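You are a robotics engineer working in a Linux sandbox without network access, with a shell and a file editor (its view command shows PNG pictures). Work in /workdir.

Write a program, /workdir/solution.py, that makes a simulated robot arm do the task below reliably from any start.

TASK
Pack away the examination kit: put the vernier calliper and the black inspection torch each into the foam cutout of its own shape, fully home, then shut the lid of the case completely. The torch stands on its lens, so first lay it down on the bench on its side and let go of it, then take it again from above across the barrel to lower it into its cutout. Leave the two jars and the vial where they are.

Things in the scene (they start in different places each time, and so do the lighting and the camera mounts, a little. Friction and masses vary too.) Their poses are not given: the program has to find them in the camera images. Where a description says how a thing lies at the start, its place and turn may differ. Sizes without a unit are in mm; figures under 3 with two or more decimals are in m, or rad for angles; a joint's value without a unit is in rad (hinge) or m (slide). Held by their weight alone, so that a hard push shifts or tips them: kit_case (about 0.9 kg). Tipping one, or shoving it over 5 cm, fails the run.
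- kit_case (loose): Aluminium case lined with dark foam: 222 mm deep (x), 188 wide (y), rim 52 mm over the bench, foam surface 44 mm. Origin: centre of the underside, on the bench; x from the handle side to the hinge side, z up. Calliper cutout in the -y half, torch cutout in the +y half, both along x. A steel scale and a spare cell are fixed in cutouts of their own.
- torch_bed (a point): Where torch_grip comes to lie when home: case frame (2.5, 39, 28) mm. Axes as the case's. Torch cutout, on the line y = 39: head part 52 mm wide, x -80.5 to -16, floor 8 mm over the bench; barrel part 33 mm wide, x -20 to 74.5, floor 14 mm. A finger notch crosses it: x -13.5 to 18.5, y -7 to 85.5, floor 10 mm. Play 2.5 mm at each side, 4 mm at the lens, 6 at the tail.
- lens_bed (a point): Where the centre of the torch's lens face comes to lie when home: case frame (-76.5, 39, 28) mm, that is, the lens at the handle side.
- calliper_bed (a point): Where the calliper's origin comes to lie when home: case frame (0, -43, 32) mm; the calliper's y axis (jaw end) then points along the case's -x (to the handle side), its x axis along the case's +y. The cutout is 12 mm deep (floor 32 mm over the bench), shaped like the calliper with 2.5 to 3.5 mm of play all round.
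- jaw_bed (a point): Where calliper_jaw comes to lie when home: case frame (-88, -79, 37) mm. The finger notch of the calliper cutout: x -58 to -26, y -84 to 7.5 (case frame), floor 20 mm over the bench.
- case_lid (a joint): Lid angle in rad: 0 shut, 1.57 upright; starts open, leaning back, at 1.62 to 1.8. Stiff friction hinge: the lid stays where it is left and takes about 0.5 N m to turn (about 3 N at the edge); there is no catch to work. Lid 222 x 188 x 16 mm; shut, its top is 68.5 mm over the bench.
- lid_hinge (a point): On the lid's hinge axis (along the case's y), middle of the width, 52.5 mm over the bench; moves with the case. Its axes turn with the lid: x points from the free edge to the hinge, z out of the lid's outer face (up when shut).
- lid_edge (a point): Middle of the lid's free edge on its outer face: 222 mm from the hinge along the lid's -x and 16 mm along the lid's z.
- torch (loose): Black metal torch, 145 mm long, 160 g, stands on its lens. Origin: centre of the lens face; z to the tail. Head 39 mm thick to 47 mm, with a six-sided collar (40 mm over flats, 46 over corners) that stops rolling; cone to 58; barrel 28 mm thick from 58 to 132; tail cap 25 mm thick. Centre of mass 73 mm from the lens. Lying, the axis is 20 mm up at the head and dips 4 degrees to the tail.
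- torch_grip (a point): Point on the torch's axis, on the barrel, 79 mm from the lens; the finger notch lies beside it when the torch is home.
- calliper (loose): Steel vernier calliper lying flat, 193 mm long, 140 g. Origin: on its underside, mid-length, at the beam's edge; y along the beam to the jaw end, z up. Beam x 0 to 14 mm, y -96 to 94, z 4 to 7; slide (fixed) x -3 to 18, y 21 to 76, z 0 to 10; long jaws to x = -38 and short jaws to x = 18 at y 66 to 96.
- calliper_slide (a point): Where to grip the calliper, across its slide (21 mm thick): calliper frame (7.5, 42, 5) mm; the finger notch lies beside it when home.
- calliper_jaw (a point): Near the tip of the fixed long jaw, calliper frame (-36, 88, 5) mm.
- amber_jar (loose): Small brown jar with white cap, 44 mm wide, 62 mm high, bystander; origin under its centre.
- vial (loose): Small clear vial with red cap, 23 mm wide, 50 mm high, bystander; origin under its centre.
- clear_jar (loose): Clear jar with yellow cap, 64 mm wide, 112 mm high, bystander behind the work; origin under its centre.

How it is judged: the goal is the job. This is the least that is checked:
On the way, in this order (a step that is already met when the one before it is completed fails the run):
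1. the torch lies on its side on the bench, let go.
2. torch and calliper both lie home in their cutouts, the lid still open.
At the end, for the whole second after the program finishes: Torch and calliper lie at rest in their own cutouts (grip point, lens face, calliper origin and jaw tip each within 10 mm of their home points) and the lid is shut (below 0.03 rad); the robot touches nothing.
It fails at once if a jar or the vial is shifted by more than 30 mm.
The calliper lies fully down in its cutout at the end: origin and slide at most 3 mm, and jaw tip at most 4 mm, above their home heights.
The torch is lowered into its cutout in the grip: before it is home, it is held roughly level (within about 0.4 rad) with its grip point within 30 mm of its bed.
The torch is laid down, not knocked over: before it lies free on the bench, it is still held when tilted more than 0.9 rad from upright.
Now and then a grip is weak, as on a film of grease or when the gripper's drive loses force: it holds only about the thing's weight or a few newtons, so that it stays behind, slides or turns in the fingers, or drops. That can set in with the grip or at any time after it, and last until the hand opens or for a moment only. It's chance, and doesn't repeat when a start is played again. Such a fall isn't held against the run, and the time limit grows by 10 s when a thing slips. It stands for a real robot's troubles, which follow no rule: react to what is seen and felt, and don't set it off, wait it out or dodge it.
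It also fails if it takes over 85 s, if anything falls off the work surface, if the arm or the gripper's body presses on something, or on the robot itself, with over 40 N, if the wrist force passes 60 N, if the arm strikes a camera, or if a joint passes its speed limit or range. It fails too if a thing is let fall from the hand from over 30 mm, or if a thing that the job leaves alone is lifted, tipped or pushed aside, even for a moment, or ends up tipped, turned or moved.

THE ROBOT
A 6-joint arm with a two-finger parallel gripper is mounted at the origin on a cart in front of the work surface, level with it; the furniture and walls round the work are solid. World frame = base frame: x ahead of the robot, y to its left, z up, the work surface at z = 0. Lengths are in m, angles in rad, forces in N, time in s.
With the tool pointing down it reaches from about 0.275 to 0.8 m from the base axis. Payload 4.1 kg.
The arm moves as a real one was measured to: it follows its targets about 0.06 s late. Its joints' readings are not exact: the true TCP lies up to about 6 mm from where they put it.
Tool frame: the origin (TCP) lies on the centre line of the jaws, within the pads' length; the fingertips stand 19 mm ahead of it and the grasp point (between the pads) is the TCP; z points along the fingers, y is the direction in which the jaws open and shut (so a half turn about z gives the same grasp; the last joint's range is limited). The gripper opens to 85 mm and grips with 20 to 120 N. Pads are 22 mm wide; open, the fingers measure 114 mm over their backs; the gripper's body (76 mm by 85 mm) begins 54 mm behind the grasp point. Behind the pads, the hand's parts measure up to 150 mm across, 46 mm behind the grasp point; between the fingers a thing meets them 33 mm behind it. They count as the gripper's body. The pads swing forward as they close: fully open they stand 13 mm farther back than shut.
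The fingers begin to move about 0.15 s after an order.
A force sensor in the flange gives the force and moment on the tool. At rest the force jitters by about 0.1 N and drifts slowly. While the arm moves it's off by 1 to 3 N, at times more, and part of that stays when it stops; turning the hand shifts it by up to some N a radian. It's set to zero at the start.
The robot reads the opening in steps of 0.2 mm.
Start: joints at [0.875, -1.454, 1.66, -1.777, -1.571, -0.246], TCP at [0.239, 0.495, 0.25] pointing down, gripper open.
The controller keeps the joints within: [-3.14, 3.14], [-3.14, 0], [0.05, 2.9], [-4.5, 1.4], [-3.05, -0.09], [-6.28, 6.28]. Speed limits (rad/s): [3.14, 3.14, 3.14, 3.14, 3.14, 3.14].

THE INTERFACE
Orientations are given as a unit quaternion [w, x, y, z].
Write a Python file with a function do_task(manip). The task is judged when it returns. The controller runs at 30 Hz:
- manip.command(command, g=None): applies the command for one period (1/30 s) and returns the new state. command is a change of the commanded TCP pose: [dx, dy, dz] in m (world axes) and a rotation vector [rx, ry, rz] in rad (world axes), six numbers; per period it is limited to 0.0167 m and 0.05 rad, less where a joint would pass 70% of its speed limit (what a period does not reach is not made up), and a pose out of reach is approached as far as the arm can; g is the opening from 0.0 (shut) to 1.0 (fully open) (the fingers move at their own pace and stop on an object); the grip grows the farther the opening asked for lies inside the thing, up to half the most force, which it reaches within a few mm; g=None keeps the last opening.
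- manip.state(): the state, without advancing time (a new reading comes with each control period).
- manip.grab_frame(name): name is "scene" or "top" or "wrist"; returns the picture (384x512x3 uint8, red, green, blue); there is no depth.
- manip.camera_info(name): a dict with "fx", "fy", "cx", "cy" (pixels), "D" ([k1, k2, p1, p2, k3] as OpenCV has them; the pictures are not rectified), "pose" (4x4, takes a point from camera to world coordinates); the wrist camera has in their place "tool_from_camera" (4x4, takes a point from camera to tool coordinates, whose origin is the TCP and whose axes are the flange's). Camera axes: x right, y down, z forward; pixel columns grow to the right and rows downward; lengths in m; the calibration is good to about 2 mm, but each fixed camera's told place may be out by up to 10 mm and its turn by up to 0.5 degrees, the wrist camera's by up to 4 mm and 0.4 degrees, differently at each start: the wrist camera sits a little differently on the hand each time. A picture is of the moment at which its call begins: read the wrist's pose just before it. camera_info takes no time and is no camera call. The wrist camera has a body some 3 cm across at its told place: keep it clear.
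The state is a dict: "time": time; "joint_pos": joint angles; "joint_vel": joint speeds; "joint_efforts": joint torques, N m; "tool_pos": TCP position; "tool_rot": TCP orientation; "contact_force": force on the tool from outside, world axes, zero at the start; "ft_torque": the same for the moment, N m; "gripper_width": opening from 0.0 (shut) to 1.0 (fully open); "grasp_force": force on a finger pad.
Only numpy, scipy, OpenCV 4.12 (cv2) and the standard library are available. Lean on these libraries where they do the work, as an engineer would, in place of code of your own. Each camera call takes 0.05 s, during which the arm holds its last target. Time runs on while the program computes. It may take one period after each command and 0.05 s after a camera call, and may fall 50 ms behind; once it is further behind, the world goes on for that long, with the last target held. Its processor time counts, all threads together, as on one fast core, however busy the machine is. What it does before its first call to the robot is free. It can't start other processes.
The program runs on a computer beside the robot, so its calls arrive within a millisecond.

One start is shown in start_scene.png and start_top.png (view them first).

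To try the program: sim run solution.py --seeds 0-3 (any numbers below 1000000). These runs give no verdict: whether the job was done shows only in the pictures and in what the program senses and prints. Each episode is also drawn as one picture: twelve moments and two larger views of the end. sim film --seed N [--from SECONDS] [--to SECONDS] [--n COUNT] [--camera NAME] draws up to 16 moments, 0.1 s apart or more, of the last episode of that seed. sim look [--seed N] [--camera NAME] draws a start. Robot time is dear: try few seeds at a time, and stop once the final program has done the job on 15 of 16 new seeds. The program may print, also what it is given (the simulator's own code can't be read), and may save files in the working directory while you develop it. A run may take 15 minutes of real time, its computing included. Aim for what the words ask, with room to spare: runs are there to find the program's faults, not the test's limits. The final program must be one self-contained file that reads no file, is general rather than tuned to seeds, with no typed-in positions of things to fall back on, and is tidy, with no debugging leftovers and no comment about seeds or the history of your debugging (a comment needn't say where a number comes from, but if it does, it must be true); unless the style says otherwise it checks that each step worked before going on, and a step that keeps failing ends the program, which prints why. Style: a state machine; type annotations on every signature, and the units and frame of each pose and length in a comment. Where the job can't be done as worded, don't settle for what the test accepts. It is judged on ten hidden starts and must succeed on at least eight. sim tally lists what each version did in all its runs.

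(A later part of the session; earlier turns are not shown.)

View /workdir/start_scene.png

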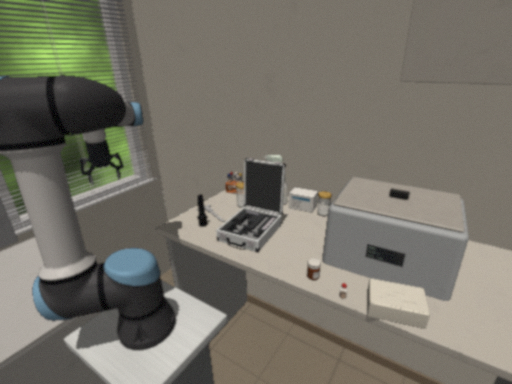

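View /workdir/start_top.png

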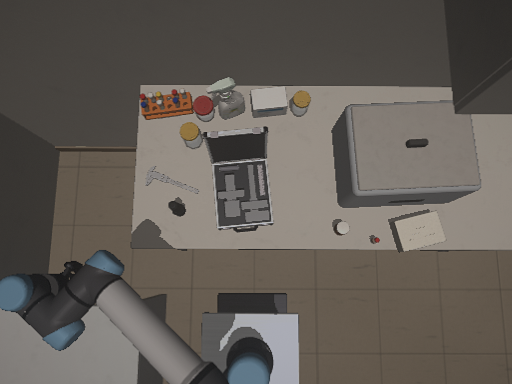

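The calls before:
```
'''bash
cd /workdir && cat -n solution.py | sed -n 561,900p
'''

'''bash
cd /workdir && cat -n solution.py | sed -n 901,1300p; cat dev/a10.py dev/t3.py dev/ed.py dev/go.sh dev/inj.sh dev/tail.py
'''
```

```text
   561	@dataclass
   562	class Box:
   563	    pose: Array           # of its centre, world
   564	    half: Array           # m: half its size along its own axes
   565	    rounded: bool = False # if so, it is the cylinder about z that fills the box
   566	
   567	    def corners(self) -> Array:
   568	        """m, world."""
   569	        return apply(self.pose, box_corners(*np.c_[-self.half, self.half]))
   570	
   571	    def distance(self, points: Array) -> Array:
   572	        """Distance (m, negative inside) of world points (m)."""
   573	        local = np.abs((points - self.pose[:3, 3]) @ self.pose[:3, :3])
   574	        if self.rounded:
   575	            local[..., 0], local[..., 1] = np.hypot(local[..., 0], local[..., 1]), 0.0
   576	        beyond = local - self.half
   577	        return np.linalg.norm(np.maximum(beyond, 0), axis=-1) + np.minimum(beyond.max(axis=-1), 0)
   578	
   579	
   580	def lid_box(case: Array, angle: float) -> Box:
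   581	    """The lid at an angle (rad)."""
   582	    return Box(lid_pose(case, angle) @ flat_pose([-LID_LENGTH / 2, 0, LID_THICKNESS / 2], 0.0),
   583	               np.array([LID_LENGTH / 2, CASE_HALF[1], LID_THICKNESS / 2]) + 2 * MM)
   584	
   585	
   586	def case_boxes(case: Array, lid_angles: Sequence[float]) -> list[Box]:
   587	    """The case, its handle, and the lid at each of the angles (rad) it may have."""
   588	    return [Box(case @ flat_pose([0, 0, RIM_HEIGHT / 2], 0.0), np.r_[CASE_HALF + 2 * MM, RIM_HEIGHT / 2]),
   589	            Box(case @ flat_pose([-CASE_HALF[0], 0, 0.025], 0.0), np.array([0.028, 0.045, 0.015])),
   590	            *(lid_box(case, angle) for angle in lid_angles)]
   591	
   592	
   593	def item_boxes(item: Item, pose: Array) -> list[Box]:
   594	    return [Box(pose @ flat_pose((part.max(0) + part.min(0)) / 2, 0.0), np.ptp(part, axis=0) / 2)
   595	            for part in item.parts]
   596	
   597	
   598	def held_balls(item: Item, tool_from_item: Array) -> Array:
   599	    """The item's balls (m, tool frame)."""
   600	    return np.c_[apply(tool_from_item, item.balls[:, :3]), item.balls[:, 3]]
   601	
   602	
   603	def clearance(hands: Array, balls: Array, boxes: Sequence[Box]) -> Array:
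   604	    """For each hand, the gap (m) from the arm and the balls (tool frame) to the nearest box,
   605	    or from the wrist camera to the forearm if that is less."""
   606	    arm = arm_balls(hands)
   607	    centres = np.concatenate([hands[:, None, :3] + balls[:, :3] @ hand_turns(hands).transpose(0, 2, 1), arm], axis=1)
   608	    radii = np.r_[balls[:, 3], np.full(arm.shape[1], ARM_RADIUS)]
   609	    gaps = np.min([box.distance(centres) - radii for box in boxes], axis=(0, 2))
   610	    camera = hands[:, :3] + hand_turns(hands) @ CAMERA_BALL[:3]
   611	    return np.minimum(gaps, np.linalg.norm(arm[:, :5] - camera[:, None], axis=2).min(axis=1)
   612	                      - ARM_RADIUS - CAMERA_BALL[3])
   613	
   614	
   615	def crowding(gaps: Array, wanted: float) -> Array:
   616	    """Cost, comparable to seconds of travel, of gaps (m) narrower than `wanted` (m)."""
   617	    return (np.maximum(wanted - gaps, 0) / (5 * MM)) ** 2
   618	
   619	
   620	def path_cost(path: Array, balls: Array, boxes: Sequence[Box]) -> float:
   621	    if not reachable(path[len(path) // 8:]).all():
   622	        return np.inf
   623	    return float(PERIOD * (len(path) + 4 * crowding(clearance(path[::2], balls, boxes), 0.02).sum()))
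   624	
   625	
   626	def find_jars(top: View) -> list[Box]:
   627	    """The tall jars, found by their yellow caps."""
   628	    yellow = cv2.inRange(cv2.cvtColor(top.image, cv2.COLOR_RGB2HSV), (17, 90, 40), (35, 255, 255))
   629	    _, _, stats, centres = cv2.connectedComponentsWithStats(yellow)
   630	    caps = centres[1:][stats[1:, cv2.CC_STAT_AREA] > 50]
   631	    half = np.array([JAR_RADIUS + 5 * MM, JAR_RADIUS + 5 * MM, JAR_HEIGHT / 2])
   632	    return [Box(flat_pose(top.unproject(cap, JAR_HEIGHT)[0] - [0, 0, half[2]], 0.0), half, True) for cap in caps]
   633	
   634	
   635	def find_bench(top: View, known: Array) -> Array:
   636	    """Outline (m, world x and y) of the plain patches that run between points (m, world) on the bench."""
   637	    smooth = np.log(cv2.medianBlur(top.image, 5).astype(np.float32) + 10)
   638	    plain = cv2.morphologyEx(smooth, cv2.MORPH_GRADIENT, np.ones((3, 3), np.uint8)).max(axis=2) < 0.05
   639	    labels = cv2.connectedComponents((plain & (top.free > 0)).astype(np.uint8), connectivity=4)[1]
   640	    sure = cv2.fillConvexPoly(np.zeros_like(top.free), cv2.convexHull(top.project(known).astype(np.int32)), 1)
   641	    patches = np.flatnonzero(np.bincount(labels[sure > 0]) > 40)
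   642	    bench = np.isin(labels, patches[patches > 0]) | (sure > 0)
   643	    return top.unproject(cv2.convexHull(cv2.findNonZero(bench.astype(np.uint8))), 0.0)[:, :2]
   644	
   645	
   646	def depth_inside(polygon: Array, points: Array) -> Array:
   647	    """How far (m) world points lie inside a convex polygon (m, world x and y)."""
   648	    faces = ConvexHull(polygon).equations
   649	    return -(points[..., :2] @ faces[:, :2].T + faces[:, 2]).max(axis=-1)
   650	
   651	
   652	# ---------------------------------------------------------------------------------------------
   653	# Motion and sensing
   654	# ---------------------------------------------------------------------------------------------
   655	class State(Enum):
   656	    SURVEY = auto()
   657	    FIND = auto()
   658	    GRASP_UPRIGHT = auto()
   659	    LAY_DOWN = auto()
   660	    PICK = auto()
   661	    DRAW_CLEAR = auto()
   662	    CARRY = auto()
   663	    INSERT = auto()
   664	    PUT_BACK = auto()
   665	    VERIFY = auto()
   666	    LOOK_AT_LID = auto()
   667	    TURN_LID = auto()
   668	    PRESS_LID = auto()
   669	    DONE = auto()
   670	
   671	
   672	class StepFailed(Exception):
   673	    """A step did not work; the job goes on in state `resume`, or the program ends if that is None."""
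   674	
   675	    def __init__(self, reason: str, resume: Optional[State]) -> None:
   676	        super().__init__(reason)
   677	        self.resume = resume
   678	
   679	
   680	class Dropped(Exception):
   681	    """The fingers have closed on nothing while they should hold a thing."""
   682	
   683	
   684	class Arm:
   685	    """The robot, with the hand it was last told to take."""
   686	
   687	    def __init__(self, manip: Any) -> None:
   688	        self.manip = manip
   689	        self.state = manip.state()
   690	        self.hand = pose_hand(self.pose(), self.state["joint_pos"][0] - self.state["joint_pos"][5])
   691	        self.camera = manip.camera_info("wrist")
   692	        self.tool_from_camera = np.array(self.camera["tool_from_camera"])
   693	        self.order = 1.0  # the opening asked for, as a share of the full one
   694	        self.least_opening = 0.0  # m: while a thing is held, a narrower opening means it is gone
   695	
   696	    def pose(self) -> Array:
   697	        """Measured TCP pose (world)."""
   698	        turn = Rotation.from_quat(self.state["tool_rot"], scalar_first=True)
   699	        return make_pose(turn.as_matrix(), self.state["tool_pos"])
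   700	
   701	    def opening(self) -> float:
   702	        """Measured gap (m) between the pads."""
   703	        return float(self.state["gripper_width"]) * FULL_OPENING
   704	
   705	    def force(self) -> Array:
   706	        """Force on the tool (N, world)."""
   707	        return np.array(self.state["contact_force"])
   708	
   709	    def step(self, hand: Array) -> None:
   710	        turn = Rotation.from_matrix(hand_pose(hand)[:3, :3] @ hand_pose(self.hand)[:3, :3].T)
   711	        self.state = self.manip.command(np.r_[hand[:3] - self.hand[:3], turn.as_rotvec()], self.order)
   712	        self.hand = hand.copy()
   713	
   714	    def wait(self, periods: int) -> None:
   715	        for _ in range(periods):
   716	            self.step(self.hand)
   717	
   718	    def ask_opening(self, opening: float) -> None:
   719	        """Let the fingers go to an opening (m) during the coming moves."""
   720	        self.order = opening / FULL_OPENING
   721	
   722	    def set_opening(self, opening: float) -> None:
   723	        """Move the fingers to an opening (m), or until they stop on a thing."""
   724	        self.ask_opening(opening)
   725	        self.wait(6)
   726	        for _ in range(30):
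   727	            before = self.opening()
   728	            self.wait(2)
   729	            if abs(self.opening() - before) < 0.3 * MM:
   730	                break
   731	
   732	    def follow(self, path: Array, resume: Optional[State]) -> None:
   733	        """Run along a path of hands; on a knock, back away and fail towards `resume`."""
   734	        rest = self.force()
   735	        for i, hand in enumerate([*path, *[path[-1]] * 3]):
   736	            stride = hand - self.hand
   737	            self.step(hand)
   738	            if self.opening() < self.least_opening:
   739	                self.ask_opening(self.least_opening)
   740	                for share in (0.8, 0.6, 0.4, 0.2):
   741	                    self.step(self.hand + share * stride)
   742	                raise Dropped
   743	            if np.linalg.norm(self.force() - rest) > 22:
   744	                for earlier in path[max(i - 8, 0):i][::-1]:
   745	                    self.step(earlier)
   746	                self.wait(4)
   747	                raise StepFailed("the hand ran into something", resume)
   748	
   749	    def lower(self, z: float, speed: float, limit: float) -> bool:
   750	        """Sink at `speed` (m/s) to height z (m, world); True if a force over `limit` (N) came first."""
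   751	        rest = self.force()
   752	        while self.hand[2] > z:
   753	            self.step(raised(self.hand, max(z, self.hand[2] - speed * PERIOD)))
   754	            if self.opening() < self.least_opening:
   755	                raise Dropped
   756	            held_up = self.state["tool_pos"][2] - self.hand[2] > 0.06 * speed + 1.5 * MM
   757	            if held_up or np.linalg.norm(self.force() - rest) > limit:
   758	                self.step(raised(self.hand, self.state["tool_pos"][2] + 0.2 * MM))
   759	                return True
   760	        return False
   761	
   762	    def press_along(self, path: Array, rest: float, press: float) -> Iterator[float]:
   763	        """Run along a path of hands, giving way in height to press down with `press` (N).
   764	
   765	        `rest` is the upward force (N) read when nothing is touched; the load (N) is yielded each period.
   766	        """
   767	        give = 0.0
   768	        for hand in path:
   769	            load = self.force()[2] - rest
   770	            give = max(give + np.clip(0.005 * MM * (load - press), -0.1 * MM, 0.3 * MM), -3 * MM)
   771	            self.step(raised(hand, hand[2] + give))
   772	            yield load
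   773	
   774	    def look(self) -> View:
   775	        """Wrist picture, with the fingers marked as hiding the scene."""
   776	        self.state = self.manip.state()
   777	        tool = self.pose()
   778	        view = View(self.manip.grab_frame("wrist"), self.camera, tool @ self.tool_from_camera)
   779	        for part in finger_parts(self.opening()):
   780	            view.hide(apply(tool, part))
   781	        return view
   782	
   783	    def look_from_top(self) -> View:
   784	        info = self.manip.camera_info("top")
   785	        return View(self.manip.grab_frame("top"), info, np.array(info["pose"]))
   786	
   787	    def calibrate(self, images: Sequence[Array]) -> float:
   788	        """Correct the wrist camera's mount from pictures of the open pads; returns the fit's support."""
   789	        views = [View(image, self.camera, self.tool_from_camera) for image in images]
   790	        seen, support = fit(views, open_pads_outline, np.eye(4), [4 * MM] * 3 + [1e-5, 1e-5, 0.005],
   791	                            (16, 12, 8, 6, 4, 3, 2, 2))
   792	        if support > SEEN:
   793	            self.tool_from_camera = np.linalg.inv(seen) @ self.tool_from_camera
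   794	        return support
   795	
   796	
   797	# ---------------------------------------------------------------------------------------------
   798	# The job
   799	# ---------------------------------------------------------------------------------------------
   800	SEEN = 0.55                           # share of an outline that must be found to trust a fit
   801	CLEARLY_SEEN = 0.68                   # above this share, no other explanation is sought
   802	GLIMPSED = 0.45                       # the same, where the thing's place is already known
   803	MAX_FAILURES = 4                      # of one step with one thing
   804	FREE_SPEED, LOADED_SPEED = 0.45, 0.3  # m/s
   805	OVERVIEW_HEIGHT = 0.31                # m, world: TCP height at which the fingers clear the open lid
   806	CARRY_HEIGHT = 0.098                  # m over the bench: TCP height at which a thing clears the rim
   807	LEAN = np.radians(55)                 # hand's pitch when it takes the upright torch
   808	UPRIGHT_GRIP, UPRIGHT_DEPTH = 85 * MM, 7 * MM  # up the torch's axis; that point's z in the tool frame
   809	LID_GRIP, LID_CONTACT = 212 * MM, 198 * MM  # from the hinge: the TCP in the grip; where the lid is pressed
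   810	LID_TURNED = 0.95                     # rad: below this, pressing on the lid no longer drags the case
   811	
   812	
   813	def stands(torch: Array) -> bool:
   814	    return bool(torch[2, 2] > 0.9)
   815	
   816	
   817	def squared_up(item: Item, pose: Array) -> Array:
   818	    """The lying torch's pose (world) with its x axis down, as its roll makes no difference."""
   819	    if item is not TORCH or stands(pose):
   820	        return pose
   821	    side = unit(np.cross([0, 0, 1.0], pose[:3, 2]))
   822	    return make_pose(np.c_[np.cross(side, pose[:3, 2]), side, pose[:3, 2]], pose[:3, 3])
   823	
   824	
   825	def middle(item: Item, pose: Array) -> Array:
   826	    """The item's middle (m, world)."""
   827	    return apply(pose, item.ends.mean(axis=0))
   828	
   829	
   830	class Job:
   831	    """The state machine: each step returns the next state or raises StepFailed."""
   832	
   833	    def __init__(self, manip: Any) -> None:
   834	        self.arm = Arm(manip)
   835	        self.parked = self.arm.hand.copy()   # the start, clear of the top camera's view
   836	        self.item = TORCH                    # the thing being packed
   837	        self.poses: dict[Item, Array] = {}   # world; where each thing was last seen or let go
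   838	        self.packed: set[Item] = set()
   839	        self.case = np.eye(4)                # world; its z is the bench's height
   840	        self.lid: Sequence[float] = LID_START_ANGLES  # rad: the angles the lid may have
   841	        self.jars: list[Box] = []
   842	        self.bench = np.zeros((0, 2))        # m, world x and y: outline
   843	        self.held: Optional[Array] = None    # tool_from_item while the item is in the hand
   844	        self.taken_at = self.arm.hand.copy() # hand at which the item was gripped
   845	        self.lay_path = np.zeros((0, 6))     # hands that turn the upright torch onto its side
   846	        self.jams = 0                        # tries at the cutout with the present grip
   847	        self.lowered = False                 # the item has gone down into its cutout in the grip
   848	
   849	    def run(self) -> None:
   850	        steps = {State.SURVEY: self.survey, State.FIND: self.find, State.GRASP_UPRIGHT: self.grasp_upright,
   851	                 State.LAY_DOWN: self.lay_down, State.PICK: self.pick, State.DRAW_CLEAR: self.draw_clear,
   852	                 State.CARRY: self.carry,
   853	                 State.INSERT: self.insert, State.PUT_BACK: self.put_back, State.VERIFY: self.verify,
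   854	                 State.LOOK_AT_LID: self.look_at_lid, State.TURN_LID: self.turn_lid, State.PRESS_LID: self.press_lid}
   855	        state, failures = State.SURVEY, Counter()
   856	        while state is not State.DONE:
   857	            try:
   858	                state = steps[state]()
   859	                continue
   860	            except Dropped:
   861	                self.lose_hold()
   862	                reason, resume = f"the {self.item.name} fell from the fingers", State.FIND
   863	            except StepFailed as failure:
   864	                reason, resume = str(failure), failure.resume
   865	            failures[state, self.item] += 1
   866	            print(f"{self.arm.state['time']:.1f} s, {state.name}: {reason}")
   867	            if resume is None or failures[state, self.item] >= MAX_FAILURES:
   868	                print(f"Giving up in {state.name}: {reason}")
   869	                return
   870	            state = resume
   871	        print(f"Kit packed and lid shut after {self.arm.state['time']:.1f} s")
   872	
   873	    # ---- moving -------------------------------------------------------------------------------
   874	    def obstacles(self, without: Optional[Item] = None) -> list[Box]:
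   875	        boxes = case_boxes(self.case, self.lid) + self.jars
   876	        for item, pose in self.poses.items():
   877	            if item is not without and item not in self.packed:
   878	                boxes += item_boxes(item, pose)
   879	        return boxes
   880	
   881	    def footprints(self) -> Array:
   882	        """Points (m, world) that must be on the bench, since things stand there."""
   883	        feet = [middle(item, pose) for item, pose in self.poses.items()] + [jar.pose[:3, 3] for jar in self.jars]
   884	        corners = apply(self.case, np.c_[0.8 * RIM_INSIDE, np.zeros(4)])
   885	        return np.vstack([feet, corners]) * [1, 1, 0]
   886	
   887	    def balls(self) -> Array:
   888	        """Balls (m, tool frame) that cover the hand and what it holds."""
   889	        hand = hand_balls(max(self.arm.opening(), self.arm.order * FULL_OPENING))
   890	        return hand if self.held is None else np.vstack([hand, held_balls(self.item, self.held)])
   891	
   892	    def fallback(self) -> State:
   893	        return State.FIND if self.held is None else State.PUT_BACK
   894	
   895	    def move(self, waypoints: Sequence[Array], speed: float) -> None:
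   896	        """Go straight through the waypoints (hands) at `speed` (m/s)."""
   897	        self.arm.follow(trajectory([self.arm.hand, *waypoints], speed), self.fallback())
   898	
   899	    def travel(self, goal: Array, floor: float = 0.0, resume: Optional[State] = None) -> None:
   900	        """Take the quickest clear way to a hand, crossing at TCP height `floor` (m, world) or above."""
```

```text
   901	        start, balls = self.arm.hand, self.balls()
   902	        boxes = self.obstacles(None if self.held is None else self.item)
   903	        speed = FREE_SPEED if self.held is None else LOADED_SPEED
   904	        beside_case = apply(self.case, np.array([-0.06, 0.24, 0.0]))
   905	        best_cost, best_path = np.inf, None
   906	        for winding in (0.0, -2 * np.pi, 2 * np.pi):
   907	            end = goal + [0, 0, 0, winding, 0, 0]
   908	            if abs(end[3] - start[3]) > 5.0 or not reachable(end[None])[0]:
   909	                continue
   910	            lowest = max(floor, start[2], end[2])
   911	            routes = [[raised(start, max(start[2], floor)), raised(end, max(end[2], floor))]]
   912	            for z in [lowest] + [z for z in (0.17, 0.24, OVERVIEW_HEIGHT + 0.02) if z > lowest]:
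   913	                routes.append([raised(start, z), raised(end, z)])
   914	                routes.append([raised(start, z), np.r_[beside_case[:2], z, end[3:]], raised(end, z)])
   915	            for route in routes:
   916	                path = trajectory([start, *route, end], speed)
   917	                cost = path_cost(path, balls, boxes) if len(path) * PERIOD < best_cost else np.inf
   918	                if cost < best_cost:
   919	                    best_cost, best_path = cost, path
   920	        if best_path is None or clearance(best_path[len(best_path) // 4:], balls, boxes).min() < -0.012:
   921	            raise StepFailed("there is no clear way to the next pose", resume or self.fallback())
   922	        self.arm.follow(best_path, resume or self.fallback())
   923	
   924	    def overview(self, point: Array) -> Array:
   925	        """Hand from which the wrist camera sees the surroundings of a point (m, world)."""
   926	        spot = point[:2] - [0.01, 0.0]
   927	        spot *= np.clip(np.linalg.norm(spot), REACH[0] + 0.1, REACH[1] - 0.05) / np.linalg.norm(spot)
   928	        return np.r_[spot, OVERVIEW_HEIGHT, np.pi, 0.0, 0.0]
   929	
   930	    def grip_hand(self, pose: Array, tool_from_item: Array) -> Array:
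   931	        """Hand that holds the item at a pose (world)."""
   932	        return pose_hand(pose @ np.linalg.inv(tool_from_item), self.arm.hand[3])
   933	
   934	    # ---- seeing -------------------------------------------------------------------------------
   935	    def seek_case(self, view: View, height_spread: float) -> tuple[Array, float]:
   936	        """Pose (world) and support of the case within a few cm of where it is thought to be.
   937	
   938	        `height_spread` (m) is the uncertainty of its height.
   939	        """
   940	        yaws = heading(self.case[:3, 0]) + np.arange(-0.1, 0.101, 0.02)
   941	        guess = search(view, case_outline, CASE_REST, apply(self.case, -CASE_REST[:3, 3]), 0.04, yaws, 2 * MM)[0]
   942	        return fit([view], case_outline, guess, [0.01, 0.01, height_spread, 1e-5, 1e-5, 0.05])
   943	
   944	    def track_case(self, view: View, resume: State) -> None:
   945	        """Update the case's pose from a wrist picture."""
   946	        case, support = fit([view], case_outline, self.case, [3 * MM, 3 * MM, 1 * MM, 1e-5, 1e-5, 0.004])
   947	        if support < CLEARLY_SEEN:
   948	            case, support = best([(case, support), self.seek_case(view, 1 * MM)])
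   949	        if support < GLIMPSED:
   950	            raise StepFailed("the case is not where it was", resume)
   951	        self.case = case
   952	
   953	    def on_bench(self, item: Item, views: Sequence[View], centre: Array, span: float, yaws: Array
   954	                 ) -> tuple[Array, float]:
   955	        """Pose (world) and support of the item lying on the bench within `span` (m) of `centre` (m, world)."""
   956	        centre = np.r_[centre[:2], self.case[2, 3] + item.level]
   957	        cell, count = (2 * MM, 2) if span < 0.06 else (3.5 * MM, 3)
   958	        spread = ((1.5 * MM, 8 * MM, 8 * MM, 0.05, 0.005, 1e-5) if item is TORCH
   959	                  else (5 * MM, 5 * MM, 1.5 * MM, 0.003, 0.003, 0.05))
   960	        reaches = (10, 8, 6, 4, 3, 2) if item is TORCH else (5, 4, 3, 2, 2)
   961	        return best(fit(views, item.outline, guess, spread, reaches, item.pivot) for view in views
   962	                    for guess in search(view, item.outline, item.rest, centre, span, yaws, cell, count))
   963	
   964	    def upright(self, views: Sequence[View], centre: Array, span: float) -> tuple[Array, float]:
   965	        """Pose (world) and support of the torch standing within `span` (m) of `centre` (m, world)."""
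   966	        spots = [*search_standing_torch(views, centre, span, 1 if span < 0.06 else 3), centre]
   967	        return best(fit(views, torch_outline, flat_pose([*spot[:2], self.case[2, 3]], 0.0),
   968	                        [5 * MM, 5 * MM, 1 * MM, 1e-5, 1e-5, 1e-5], (12, 8, 6, 4, 3, 2)) for spot in spots)
   969	
   970	    def on_case(self, views: Sequence[View], centre: Array) -> tuple[Array, float]:
   971	        """Pose (world) and support of the item lying on the case or propped on it, near `centre` (m, world)."""
   972	        item, results = self.item, []
   973	        spread = [0.01] * 3 + ([0.05, 0.15, 1e-5] if item is TORCH else [0.15, 0.1, 0.05])
   974	        for height, slope in ((FOAM_HEIGHT, 0.0), (0.035, 0.2), (0.035, -0.2), (0.03, 0.42), (0.03, -0.42)):
   975	            rest = make_pose(Rotation.from_euler("y", slope).as_matrix(), np.zeros(3)) @ item.rest
   976	            centre = np.r_[centre[:2], self.case[2, 3] + height + item.level]
   977	            for guess in search(views[0], item.outline, rest, centre, 0.09, ALL_YAWS, 3.5 * MM, 2):
   978	                results.append(fit(views, item.outline, guess, spread, (12, 10, 8, 6, 4, 3, 2, 2), item.pivot))
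   979	        return best(results)
   980	
   981	    def near_bed(self, views: Sequence[View]) -> tuple[Array, float]:
   982	        """Pose (world) and support of the item in or on its cutout."""
   983	        item, bed = self.item, self.case @ self.item.bed
   984	        spread = [3 * MM] * 3 + [0.02, 0.02, 1e-5 if item is TORCH else 0.02]
   985	        return fit(views, item.outline, bed, spread, (6, 4, 3, 2, 2), item.pivot)
   986	
   987	    def is_home(self, pose: Array) -> bool:
   988	        error = apply(pose, self.item.ends) - apply(self.case @ self.item.bed, self.item.ends)
   989	        return bool(np.linalg.norm(error[:, :2], axis=1).max() < 7 * MM and np.abs(error[:, 2]).max() < 4.5 * MM)
   990	
   991	    def check_grip(self) -> View:
   992	        """Make sure that the item still sits in the fingers, and follow a small shift of it."""
   993	        item, view, tool = self.item, self.arm.look(), self.arm.pose()
   994	        seen, support = fit([view], item.outline, tool @ self.held, item.loose, (12, 8, 6, 4, 3, 2, 2), item.pivot)
   995	        held = np.linalg.inv(tool) @ seen
   996	        along, _, deeper = apply(held, item.pivot)  # where the wanted grip point is, tool frame
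   997	        turn = Rotation.from_matrix(held[:3, :3] @ item.grip[:3, :3].T).magnitude()
   998	        if support < GLIMPSED or abs(along) > 4.5 * MM or not -4 * MM < deeper < 9 * MM or turn > 0.12:
   999	            raise StepFailed(f"the {item.name} slipped in the fingers", State.PUT_BACK)
  1000	        self.held = held
  1001	        for part in item.parts:
  1002	            view.hide(apply(seen, part))
  1003	        return view
  1004	
  1005	    # ---- gripping -----------------------------------------------------------------------------
  1006	    def close_on_item(self, tool_from_item: Array) -> None:
  1007	        self.arm.set_opening(0.0)
  1008	        width, squeeze = self.arm.opening(), self.arm.state["grasp_force"]
  1009	        if abs(width - self.item.thickness) > 4 * MM or squeeze < 15:
  1010	            self.arm.set_opening(self.item.opening)
  1011	            raise StepFailed(f"bad grip on the {self.item.name}: {width / MM:.0f} mm, {squeeze:.0f} N", State.FIND)
  1012	        self.held, self.taken_at = tool_from_item, self.arm.hand.copy()
  1013	        self.arm.least_opening = self.item.thickness - 6 * MM
  1014	
  1015	    def lose_hold(self) -> None:
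  1016	        """Note that the item has left the hand about here."""
  1017	        self.poses[self.item], self.held = self.arm.pose() @ self.held, None
  1018	        self.arm.least_opening = 0.0
  1019	
  1020	    def let_go(self, opening: float) -> None:
  1021	        """Open the fingers to `opening` (m)."""
  1022	        self.lose_hold()
  1023	        self.arm.set_opening(opening)
  1024	
  1025	    # ---- planning the lay-down ----------------------------------------------------------------
  1026	    def plan_lay_down(self) -> tuple[Array, Array, Array]:
  1027	        """The hand that takes the upright torch, tool_from_torch, and the path that lays it down."""
  1028	        point = apply(self.poses[TORCH], np.array([0, 0, UPRIGHT_GRIP]))
  1029	        boxes, bench = self.obstacles(TORCH), self.case[2, 3]
  1030	
  1031	        def hands_at(points: Array, yaws: Array, pitch: Any) -> Array:
  1032	            """Hands that put the gripped point of the torch's axis at `points` (m, world)."""
  1033	            hands = np.c_[np.broadcast_to(points, (len(yaws), 3)), yaws, pitch + 0 * yaws, 0 * yaws]
  1034	            hands[:, :3] -= UPRIGHT_DEPTH * hand_turns(hands)[:, :, 2]
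  1035	            return hands
  1036	
  1037	        def awkwardness(hands: Array) -> Array:
  1038	            """Cost of a nearly folded or stretched elbow, and of a wrist out among the unsurveyed clutter."""
  1039	            cost = 6 * np.maximum(np.abs(joint_angles(hands)[:, 2] - 1.7) - 0.5, 0)
  1040	            cost += crowding(REACH[1] - arm_balls(hands)[..., 0].max(axis=1), 0.02)
  1041	            return np.where(reachable(hands), cost, np.inf)
  1042	
  1043	        yaws = np.arange(0.5, 2 * np.pi - 0.5, 0.2)
  1044	        grasps = hands_at(point, yaws, LEAN)
  1045	        grasp_costs = np.zeros(len(grasps))
  1046	        for back in (0.0, 0.04, 0.08):
  1047	            hands = grasps - back * np.c_[hand_turns(grasps)[:, :, 2], np.zeros((len(grasps), 3))]
  1048	            grasp_costs += crowding(clearance(hands, hand_balls(FULL_OPENING), boxes), 0.03) + awkwardness(hands) / 3
  1049	        held = np.linalg.inv(hand_pose(grasps[0])) @ flat_pose(self.poses[TORCH][:3, 3], yaws[0] + np.pi)
  1050	        balls = np.vstack([hand_balls(TORCH.opening + 0.01), held_balls(TORCH, held)])
  1051	
  1052	        ticks = np.arange(-0.2, 0.201, 0.025)
  1053	        grid = np.array(np.meshgrid(ticks, ticks, np.pi + np.arange(-2.4, 2.41, 0.3))).reshape(3, -1).T
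  1054	        spots, yaws = np.c_[point[:2] + grid[:, :2], np.full(len(grid), bench + 0.02)], grid[:, 2]
  1055	        along = np.c_[np.cos(yaws), np.sin(yaws), 0 * yaws]
  1056	        inside = np.minimum(depth_inside(self.bench, spots + 0.085 * along),
  1057	                            depth_inside(self.bench, spots - 0.06 * along))
  1058	        keep = (inside > 0.035) & (np.linalg.norm(spots[:, :2], axis=1) < REACH[1] - 0.06)
  1059	        spots, yaws, inside = spots[keep], yaws[keep], inside[keep]
  1060	        if not len(spots):
  1061	            raise StepFailed("there is no room to lay the torch down", None)
  1062	        lays = hands_at(spots, yaws, LEAN - np.pi / 2)
  1063	        retakes = hands_at(spots, yaws, 0.0)
  1064	        gaps = np.minimum(clearance(lays, balls, boxes), clearance(retakes, hand_balls(TORCH.opening), boxes))
  1065	        lay_costs = (crowding(gaps, 0.03) + crowding(inside, 0.065) / 2 + awkwardness(lays)
  1066	                     + 5 * np.linalg.norm(spots - point, axis=1)
  1067	                     + 0.5 * np.abs(yaws - np.pi - heading(self.case[:3, 0])))
  1068	
  1069	        costs = grasp_costs[:, None] + lay_costs + 0.4 * np.abs(grasps[:, 3:4] - yaws)
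  1070	        g, k = np.unravel_index(np.argsort(costs, axis=None)[:3000:3], costs.shape)
  1071	        turns = []  # for each stage of the turn, the hands of all the candidates
  1072	        for share in np.linspace(0, 1, 7):
  1073	            tilt = share * np.pi / 2
  1074	            points = point + share * (spots[k] - point)
  1075	            points[:, 2] = bench + UPRIGHT_GRIP * np.cos(tilt) + 0.023 * np.sin(tilt) + 0.022
  1076	            turns.append(hands_at(points, grasps[g, 3] + share * (yaws[k] - grasps[g, 3]), LEAN - tilt))
  1077	        totals = costs[g, k] + sum(crowding(clearance(hands, balls, boxes), 0.022)
  1078	                                   + np.where(reachable(hands), 0, np.inf) for hands in turns)
  1079	        choice = np.argmin(totals)
  1080	        path = trajectory([grasps[g[choice]], *(hands[choice] for hands in turns)], 0.15)
  1081	        if not np.isfinite(totals[choice]) or clearance(path[len(path) // 3:], balls, boxes).min() < -0.005:
  1082	            raise StepFailed("there is no clear way to lay the torch down", None)
  1083	        return grasps[g[choice]], held, path
  1084	
  1085	    # ---- the steps ----------------------------------------------------------------------------
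  1086	    def survey(self) -> State:
  1087	        """Find everything roughly from the top, then exactly with the wrist camera."""
  1088	        arm = self.arm
  1089	        arm.ask_opening(FULL_OPENING)
  1090	        if np.abs(arm.hand - self.parked).max() > 0.01:
  1091	            self.travel(self.parked, resume=State.SURVEY)
  1092	        top, first = arm.look_from_top(), arm.look()
  1093	        ahead = np.array([np.mean(REACH), 0.0, -CASE_REST[2, 3]])
  1094	        case = search(top, case_outline, CASE_REST, ahead, 0.25, np.arange(-1.0, 1.01, 0.05), 4 * MM)[0]
  1095	        self.case, support = fit([top], case_outline, case, [0.01, 0.01, 1e-5, 1e-5, 1e-5, 0.05], (3, 2, 2))
  1096	        if support < SEEN:
  1097	            raise StepFailed("the top camera shows no case", State.SURVEY)
  1098	        self.jars = find_jars(top)
  1099	        for box in self.obstacles():
  1100	            top.hide(box.corners())
  1101	        torch, support = best(fit([top], torch_outline, flat_pose(spot, 0.0), [8 * MM] * 2 + [1e-5] * 4, (3, 2, 2))
  1102	                              for spot in search_standing_torch([top], ahead, 0.45, 4))
  1103	        if support < GLIMPSED:
  1104	            raise StepFailed("the top camera shows no upright torch", State.SURVEY)
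  1105	        self.poses = {TORCH: torch}
  1106	
  1107	        side = (torch[1, 3] + self.case[1, 3] + np.copysign(0.3, torch[1, 3] - self.case[1, 3])) / 2
  1108	        views = []
  1109	        for x in (ahead[0] - 0.05, ahead[0] + 0.07):
  1110	            self.travel(self.overview(np.array([x, side])), resume=State.SURVEY)
  1111	            views.append(arm.look())
  1112	        told = arm.tool_from_camera
  1113	        if arm.calibrate([view.image for view in (first, *views)]) < SEEN:
  1114	            raise StepFailed("the wrist camera does not show the pads", State.SURVEY)
< truncated lines 215-263 >
...{item.name} is not to be seen", State.FIND)
  1164	        self.poses[item] = squared_up(item, pose)
  1165	        if self.is_home(pose) and self.lowered:
  1166	            return self.next_item()
  1167	        return State.GRASP_UPRIGHT if item is TORCH and stands(pose) else State.PICK
  1168	
  1169	    def grasp_upright(self) -> State:
  1170	        """Take the standing torch across its barrel with the hand leaning."""
  1171	        arm = self.arm
  1172	        grasp, held, path = self.plan_lay_down()
  1173	        arm.ask_opening(FULL_OPENING)
  1174	        self.travel(grasp - 0.08 * np.r_[hand_pose(grasp)[:3, 2], 0, 0, 0])
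  1175	        foot = self.poses[TORCH][:3, 3]
  1176	        seen, support = self.upright([arm.look()], foot, 0.012)
  1177	        if support < GLIMPSED:
  1178	            raise StepFailed("the torch does not stand where it should", State.FIND)
  1179	        correction = np.r_[seen[:2, 3] - foot[:2], 0, arm.hand[3] - grasp[3], 0, 0]
  1180	        arm.ask_opening(60 * MM)
  1181	        self.move([grasp + correction], 0.15)
  1182	        self.close_on_item(held)
  1183	        self.lay_path = path + correction
  1184	        return State.LAY_DOWN
  1185	
  1186	    def lay_down(self) -> State:
  1187	        """Turn the torch onto its side, set it on the bench and let go."""
  1188	        arm = self.arm
  1189	        arm.follow(self.lay_path, State.PUT_BACK)
  1190	        floor = arm.hand[2] - ((arm.pose() @ self.held)[2, 3] - self.case[2, 3] - 0.02)
  1191	        if not arm.lower(floor + 8 * MM, 0.02, 16.0):  # firm enough to flatten a torch that has turned
  1192	            arm.lower(floor - 5 * MM, 0.01, 4.0)
  1193	        self.let_go(52 * MM)
  1194	        self.poses[TORCH] = squared_up(TORCH, self.poses[TORCH])
  1195	        self.move([raised(arm.hand, arm.hand[2] + 0.04)], LOADED_SPEED)
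  1196	        return State.PICK
  1197	
  1198	    def pick(self) -> State:
  1199	        """Take the lying item from above."""
  1200	        item, arm = self.item, self.arm
  1201	        pose = self.poses[item]
  1202	        on_bench = middle(item, pose)[2] < self.case[2, 3] + item.level + 8 * MM
  1203	        arm.ask_opening(item.opening)
  1204	        hand = self.grip_hand(pose, item.grip)
  1205	        self.travel(np.r_[hand[:2], hand[2] + 0.1, hand[3], 0, 0])
  1206	        view = arm.look()
  1207	        if on_bench:
  1208	            pose, support = self.on_bench(item, [view], middle(item, pose), 0.04, hand[3] + np.arange(-0.3, 0.31, 0.04))
  1209	        else:
  1210	            pose, support = fit([view], item.outline, pose, [2 * MM] * 3 + [0.02] * 3, pivot=item.pivot)
  1211	        as_before = np.linalg.norm(apply(pose, item.ends) - apply(self.poses[item], item.ends), axis=1).max() < 8 * MM
  1212	        if support < (GLIMPSED if as_before else SEEN):
  1213	            raise StepFailed(f"the {item.name} is not where it should be", State.FIND)
  1214	        self.poses[item] = pose = squared_up(item, pose)
  1215	        hand = self.grip_hand(pose, item.grip)
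  1216	        descent = np.linspace(raised(hand, hand[2] + 0.09), hand, 46)
  1217	        walls = case_boxes(self.case, self.lid) + self.jars
  1218	        if on_bench and clearance(descent, hand_balls(item.thickness + 10 * MM), walls).min() < -6 * MM:
  1219	            return State.DRAW_CLEAR
  1220	        narrow = clearance(descent, hand_balls(item.opening), self.obstacles(item)) < 4 * MM
  1221	        slow_from = descent[np.argmax(narrow)] if narrow.any() else raised(hand, hand[2] + 3 * MM)
  1222	        if narrow.any():
  1223	            arm.ask_opening(item.thickness + 10 * MM)
  1224	        self.move([raised(hand, min(slow_from[2] + 0.045, arm.hand[2])), slow_from], 0.2)
  1225	        if arm.lower(hand[2], 0.016 if narrow.any() else 0.012, 6.0):
  1226	            self.move([raised(arm.hand, arm.hand[2] + 2 * MM)], 0.05)
  1227	        if arm.hand[2] > hand[2] + 8 * MM:
  1228	            raise StepFailed(f"something keeps the fingers from the {item.name}",
  1229	                             State.DRAW_CLEAR if on_bench else State.FIND)
  1230	        self.close_on_item(np.linalg.inv(hand_pose(arm.hand)) @ pose)
  1231	        self.move([raised(arm.hand, arm.hand[2] + 0.025)], 0.15)
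  1232	        self.check_grip()
  1233	        return State.CARRY
  1234	
  1235	    def draw_clear(self) -> State:
  1236	        """Put the shut fingertips on an item that lies too near the case or a jar, and draw it away."""
  1237	        item, arm = self.item, self.arm
  1238	        crown = apply(self.poses[item], item.crown)
  1239	        walls = case_boxes(self.case, self.lid) + self.jars
  1240	        ways = np.c_[np.cos(ALL_YAWS), np.sin(ALL_YAWS), 0 * ALL_YAWS]
  1241	        ends = crown + 0.04 * ways
  1242	        room = np.minimum(np.min([box.distance(ends) for box in walls], axis=0), depth_inside(self.bench, ends) + 0.02)
  1243	        way = ways[np.argmax(room)]
  1244	        self.move([raised(arm.hand, max(arm.hand[2], crown[2] + 0.1))], LOADED_SPEED)
  1245	        arm.ask_opening(0.0)
  1246	        hand = np.r_[crown + [0, 0, tip_depth(0.0) + 8 * MM], heading(way), 0, 0]  # camera away from the wall
  1247	        self.travel(raised(hand, hand[2] + 0.07))
  1248	        self.move([raised(arm.hand, hand[2])], 0.08)
  1249	        rest = arm.force()[2]
  1250	        if arm.lower(hand[2] - 13 * MM, 0.008, 3.0):
  1251	            for load in arm.press_along(trajectory([arm.hand, arm.hand + np.r_[0.04 * way, 0, 0, 0]], 0.04), rest, 5.0):
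  1252	                if load > 25:
  1253	                    break
  1254	        self.poses[item] = flat_pose(0.04 * way, 0.0) @ self.poses[item]
  1255	        self.move([raised(arm.hand, arm.hand[2] + 0.05)], LOADED_SPEED)
  1256	        raise StepFailed(f"the {item.name} lay too close to something to be taken", State.FIND)
  1257	
  1258	    def carry(self) -> State:
  1259	        """Bring the item over its cutout."""
  1260	        z = self.case[2, 3] + CARRY_HEIGHT
  1261	        self.travel(raised(self.grip_hand(self.case @ self.item.bed, self.held), z), z)
  1262	        self.jams = 0
  1263	        return State.INSERT
  1264	
  1265	    def insert(self) -> State:
  1266	        """Line the item up with its cutout as the wrist camera sees both, lower it and let go."""
  1267	        item, arm = self.item, self.arm
  1268	        self.track_case(self.check_grip(), State.INSERT)
  1269	        nudge = flat_pose([(0.0, 2 * MM, -2 * MM)[self.jams], 0, 0], 0.0)
  1270	        home = self.grip_hand(self.case @ nudge @ item.bed, self.held)
  1271	        self.move([raised(home, home[2] + item.entry + 0.01), raised(home, home[2] + item.entry)], 0.1)
  1272	        if not arm.lower(home[2] + 3 * MM, 0.016, 7.0):
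  1273	            arm.lower(home[2] - 3 * MM, 0.007, 3.5)
  1274	        if arm.hand[2] > home[2] + 4.5 * MM:
  1275	            self.jams += 1
  1276	            self.move([raised(arm.hand, self.case[2, 3] + CARRY_HEIGHT)], 0.15)
  1277	            raise StepFailed(f"the {item.name} caught on the foam", State.INSERT if self.jams < 3 else State.PUT_BACK)
  1278	        self.lowered = True
  1279	        self.let_go(item.opening - 4 * MM)
  1280	        return State.VERIFY
  1281	
  1282	    def put_back(self) -> State:
  1283	        """Set the badly held item down where it was taken, to take it afresh."""
  1284	        arm = self.arm
  1285	        if np.linalg.norm(arm.hand[:2] - self.taken_at[:2]) > 0.01:
  1286	            z = max(arm.hand[2], self.case[2, 3] + CARRY_HEIGHT)
  1287	            self.travel(raised(self.taken_at, z), z)
  1288	        if not arm.lower(self.taken_at[2] + 12 * MM, 0.035, 16.0):  # firm enough to flatten a thing that has turned
  1289	            arm.lower(self.taken_at[2] + 1 * MM, 0.012, 12.0)
  1290	        self.let_go(self.item.opening)
  1291	        return State.FIND
  1292	
  1293	    def verify(self) -> State:
  1294	        """Rise and check that the item lies in its cutout."""
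  1295	        self.move([raised(self.arm.hand, self.case[2, 3] + 0.15)], LOADED_SPEED)
  1296	        view = self.arm.look()
  1297	        self.track_case(view, State.FIND)
  1298	        pose, support = self.near_bed([view])
  1299	        if support < GLIMPSED or not self.is_home(pose):
  1300	            raise StepFailed(f"the {self.item.name} is not seen to lie home", State.FIND)
from t3 import *
def f(i):
    J,top=scene(i);return i,J.poses[TORCH][:2,3].round(2).tolist(),J.R
with Pool(4) as p:
    for r in p.map(f,list(range(60))+[55,55,7,7]): print(*r)
from t1 import *
from multiprocessing import Pool
L=pickle.load(open(sorted(glob.glob('data/s1_*'))[0],'rb'))[0]
info=dict(L[0]['info']);T=make_pose(Ro.from_matrix([[0,-.982,.187],[-1,0,0],[0,-.187,-.982]]).as_matrix(),[.31,-.025,1.47])
class M:
    def state(s): return L[0]['s']
    def camera_info(s,n): return L[2]['info']
def scene(i):
    cv2.setNumThreads(1)
    im=cv2.imread(f'data/look/{i}.png')[...,::-1]
    im=np.clip(cv2.GaussianBlur(im.astype('f4'),(0,0),.6)+np.random.randn(384,512,3)*1.5,0,255).astype('u1')
    top=View(im,info,T);J=Job(M())
    case=search(top,case_outline,flat_pose([0,0,-.046],0),np.array([.53,0,.046]),.25,np.arange(-1,1.01,.05),.004)[0]
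    case,s=fit([top],case_outline,case,[.01,.01,1e-5,1e-5,1e-5,.05],(3,2,2));J.case=case;J.jars=find_jars(top)
    for b in J.obstacles(): top.hide(b.corners())
    R=[fit([top], torch_outline, flat_pose(spot, 0.0), [8 * MM] * 2 + [1e-5] * 4, (3, 2, 2)) for spot in search_standing_torch([top],np.array([.53,0,0]),.45,4)];tor=best(R)[0];J.R=[round(r[1],2) for r in R]
    pl=find_bench(top,np.vstack([tor[:3,3],[.42,.3,0],[.65,.3,0],case[:3,3],apply(case,np.array([.111,.094,0]))]))
    f0=top.free.copy();top.free&=cv2.erode(cv2.fillConvexPoly(0*top.free,top.project(np.c_[pl,0*pl[:,0]]).astype(int),1),np.ones((3,3),'u1'))
    cal=search(top,calliper_outline,CALLIPER.rest,np.array([.52,.24,.007]),.15,ALL_YAWS,.004)[0];top.free=f0
    J.poses={TORCH:tor,CALLIPER:cal}
    J.bench=find_bench(top,J.footprints())
    return J,top
def one(i):
  try: return one_(i)
  except Exception as e: print(i,'FAIL',repr(e)); return np.zeros((390,440,3),'u1')
def one_(i):
    J,top=scene(i);tor,cal=J.poses[TORCH],J.poses[CALLIPER]
    t=time.process_time();g,held,path=J.plan_lay_down();t=time.process_time()-t
    end=hand_pose(path[-1])@held
    cg=clearance(g[None],hand_balls(.085),J.obstacles(TORCH))[0];cp=clearance(path,np.vstack([hand_balls(.05),held_balls(TORCH,held)]),J.obstacles(TORCH)).min()
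    hc=J.grip_hand(cal,CALLIPER.grip);cc=clearance(np.array([hc,raised(hc,.07),raised(hc,.12)]),hand_balls(.042),case_boxes(J.case,J.lid)+J.jars).min()
    cam=path[:,:3]+hand_turns(path)@[.077,.01,-.124];sc=np.linalg.norm(arm_balls(path)[:,:5]-cam[:,None],axis=2).min()-.052-.02;az=arm_balls(path)[...,2].min()-.052
    print(i,'t%.2f self %.0f az %.0f'%(t,sc*1e3,az*1e3),tor[:2,3].round(2),'jars',len(J.jars),'yaw %.1f -> %.1f'%(g[3],path[-1,3]),'dur %.1f'%(len(path)/30),'clear %.0f %.0f cal %.0f'%(cg*1e3,cp*1e3,cc*1e3),joint_angles(g[None])[0].round(1))
    top.free[:]=1
    d=draw(top,[(calliper_outline,cal),(torch_outline,tor),(torch_outline,end)],2).copy()
    cv2.polylines(d,[(2*top.project(np.c_[J.bench,0*J.bench[:,0]])).astype(int)],True,(255,0,0))
    w=apply(hand_pose(g),np.array([[0,0,0],[0,0,-.25]]));w[:,2]=0;cv2.polylines(d,[(2*top.project(w)).astype(int)],False,(0,255,0))
    return cv2.putText(d[140:530,180:620].copy(),str(i),(5,20),0,.7,(0,255,0),2)
if __name__=='__main__':
  with Pool(4) as p: o=p.map(one,range(60))
  for k in range(2): cv2.imwrite(['m.png','m2.png'][k],cv2.resize(np.vstack([np.hstack(o[k*30+j*6:k*30+j*6+6]) for j in range(5)]),None,fx=.75,fy=.75,interpolation=cv2.INTER_AREA))
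s=open('/workdir/solution.py').read()
def rep(a,b):
    global s
    assert s.count(a)==1,(s.count(a),a); s=s.replace(a,b)
def between(a,b,new):
    global s
    i=s.index(a);j=s.index(b,i);s=s[:i]+new+s[j:]
def save(): open('/workdir/solution.py','w').write(s)
cd /workdir; cat solution.py dev/tail.py > dev/dbg.py; sim run dev/dbg.py --seeds $1
cd /workdir; cat solution.py dev/tail.py | sed "s/^INJ=\[\]/INJ=[$2]/" > dev/dbg$1.py; sim run dev/dbg$1.py --seeds $1 | cut -c1-150


# ---- development harness ----
import pickle, time as _time, os as _os
_LOG=[]; _TR=[]
_fit=fit
def fit(views,outline,guess,spread,*a,**k):
    p,s=_fit(views,outline,guess,spread,*a,**k)
    _LOG.append(dict(t=_J.arm.state['time'],name=outline.__name__,ims=[v.image for v in views],free=[v.free.copy() for v in views],poses=[v.pose.copy() for v in views],K=views[0].matrix,D=views[0].distortion,guess=guess,pose=p,s=s,spread=spread))
    d=np.linalg.inv(guess)@p
    if VERB and (s>.5 or outline.__name__[0]!='c' and len(views)==1): print(f"   fit {outline.__name__[:8]} s={s:.2f} p={np.round(p[:3,3]*1e3,1)} d={np.round(d[:3,3]*1e3,1)} {np.round(Rotation.from_matrix(d[:3,:3]).as_rotvec(),3)}")
    return p,s
VERB=True; np.set_printoptions(suppress=True)
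def _wrap(cls,n):
    f=getattr(cls,n)
    def g(self,*a,**k):
        _CUR[0]=n
        print(f"[{self.arm.state['time']:.1f}] {n}")
        return f(self,*a,**k)
    setattr(cls,n,g)
for _n in "survey find grasp_upright lay_down pick draw_clear carry insert put_back verify look_at_lid turn_lid press_lid".split(): _wrap(Job,_n)
_low=Arm.lower
def _l(self,z,sp,lim):
    r=_low(self,z,sp,lim)
    if VERB: print(f"   lower to {z*1e3:.1f}: {r} at {self.hand[2]*1e3:.1f}")
    return r
Arm.lower=_l
_step=Arm.step
def _s(self,h):
    _step(self,h);s=self.state;_TR.append(np.r_[s['time'],h,s['tool_pos'],s['contact_force'],s['ft_torque'],s['gripper_width']*85,s['grasp_force'],s['joint_pos']])
Arm.step=_s
_ml=measure_lid
def measure_lid(v,case,angles):
    a,s=_ml(v,case,angles);print(f'   lid {a:.3f} s={s:.2f}')
    _LOG.append(dict(t=_J.arm.state['time'],name='lid',ims=[v.image],free=[v.free.copy()],poses=[v.pose.copy()],K=v.matrix,D=v.distortion,pose=lid_pose(case,a),s=s,case=case))
    return a,s
INJ=[]  # (state name, item name, delay s, duration s, opening mm)
class _M:
    def __init__(s,m): s.m=m; s.t0=None; s.until=-1
    def __getattr__(s,n): return getattr(s.m,n)
    def command(s,c,g=None):
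        t=s.m.state()['time']
        if INJ and s.t0 is None and _CUR[0]==INJ[0][0] and _J.item.name==INJ[0][1]: s.t0=t
        if s.t0 is not None and t>=s.t0+INJ[0][2]:
            _,_,_,d,w=INJ.pop(0); s.until=t+d; s.w=w; s.t0=None; print(f'   INJECT at {t:.1f}',np.round(_J.arm.hand,3))
        if t<s.until and g<s.w/85: g=s.w/85
        return s.m.command(c,g)
_CUR=['']
def do_task(manip):
    manip=_M(manip)
    global _J
    cv2.setNumThreads(1)
    _J=Job(manip);tag=int(abs(manip.camera_info('top')['pose'][0,3])*1e6)%100000
    print('tag',tag)
    try:_J.run()
    finally: pickle.dump((_LOG,np.array(_TR)),open(f'data/r_{tag}.pkl','wb'))
```

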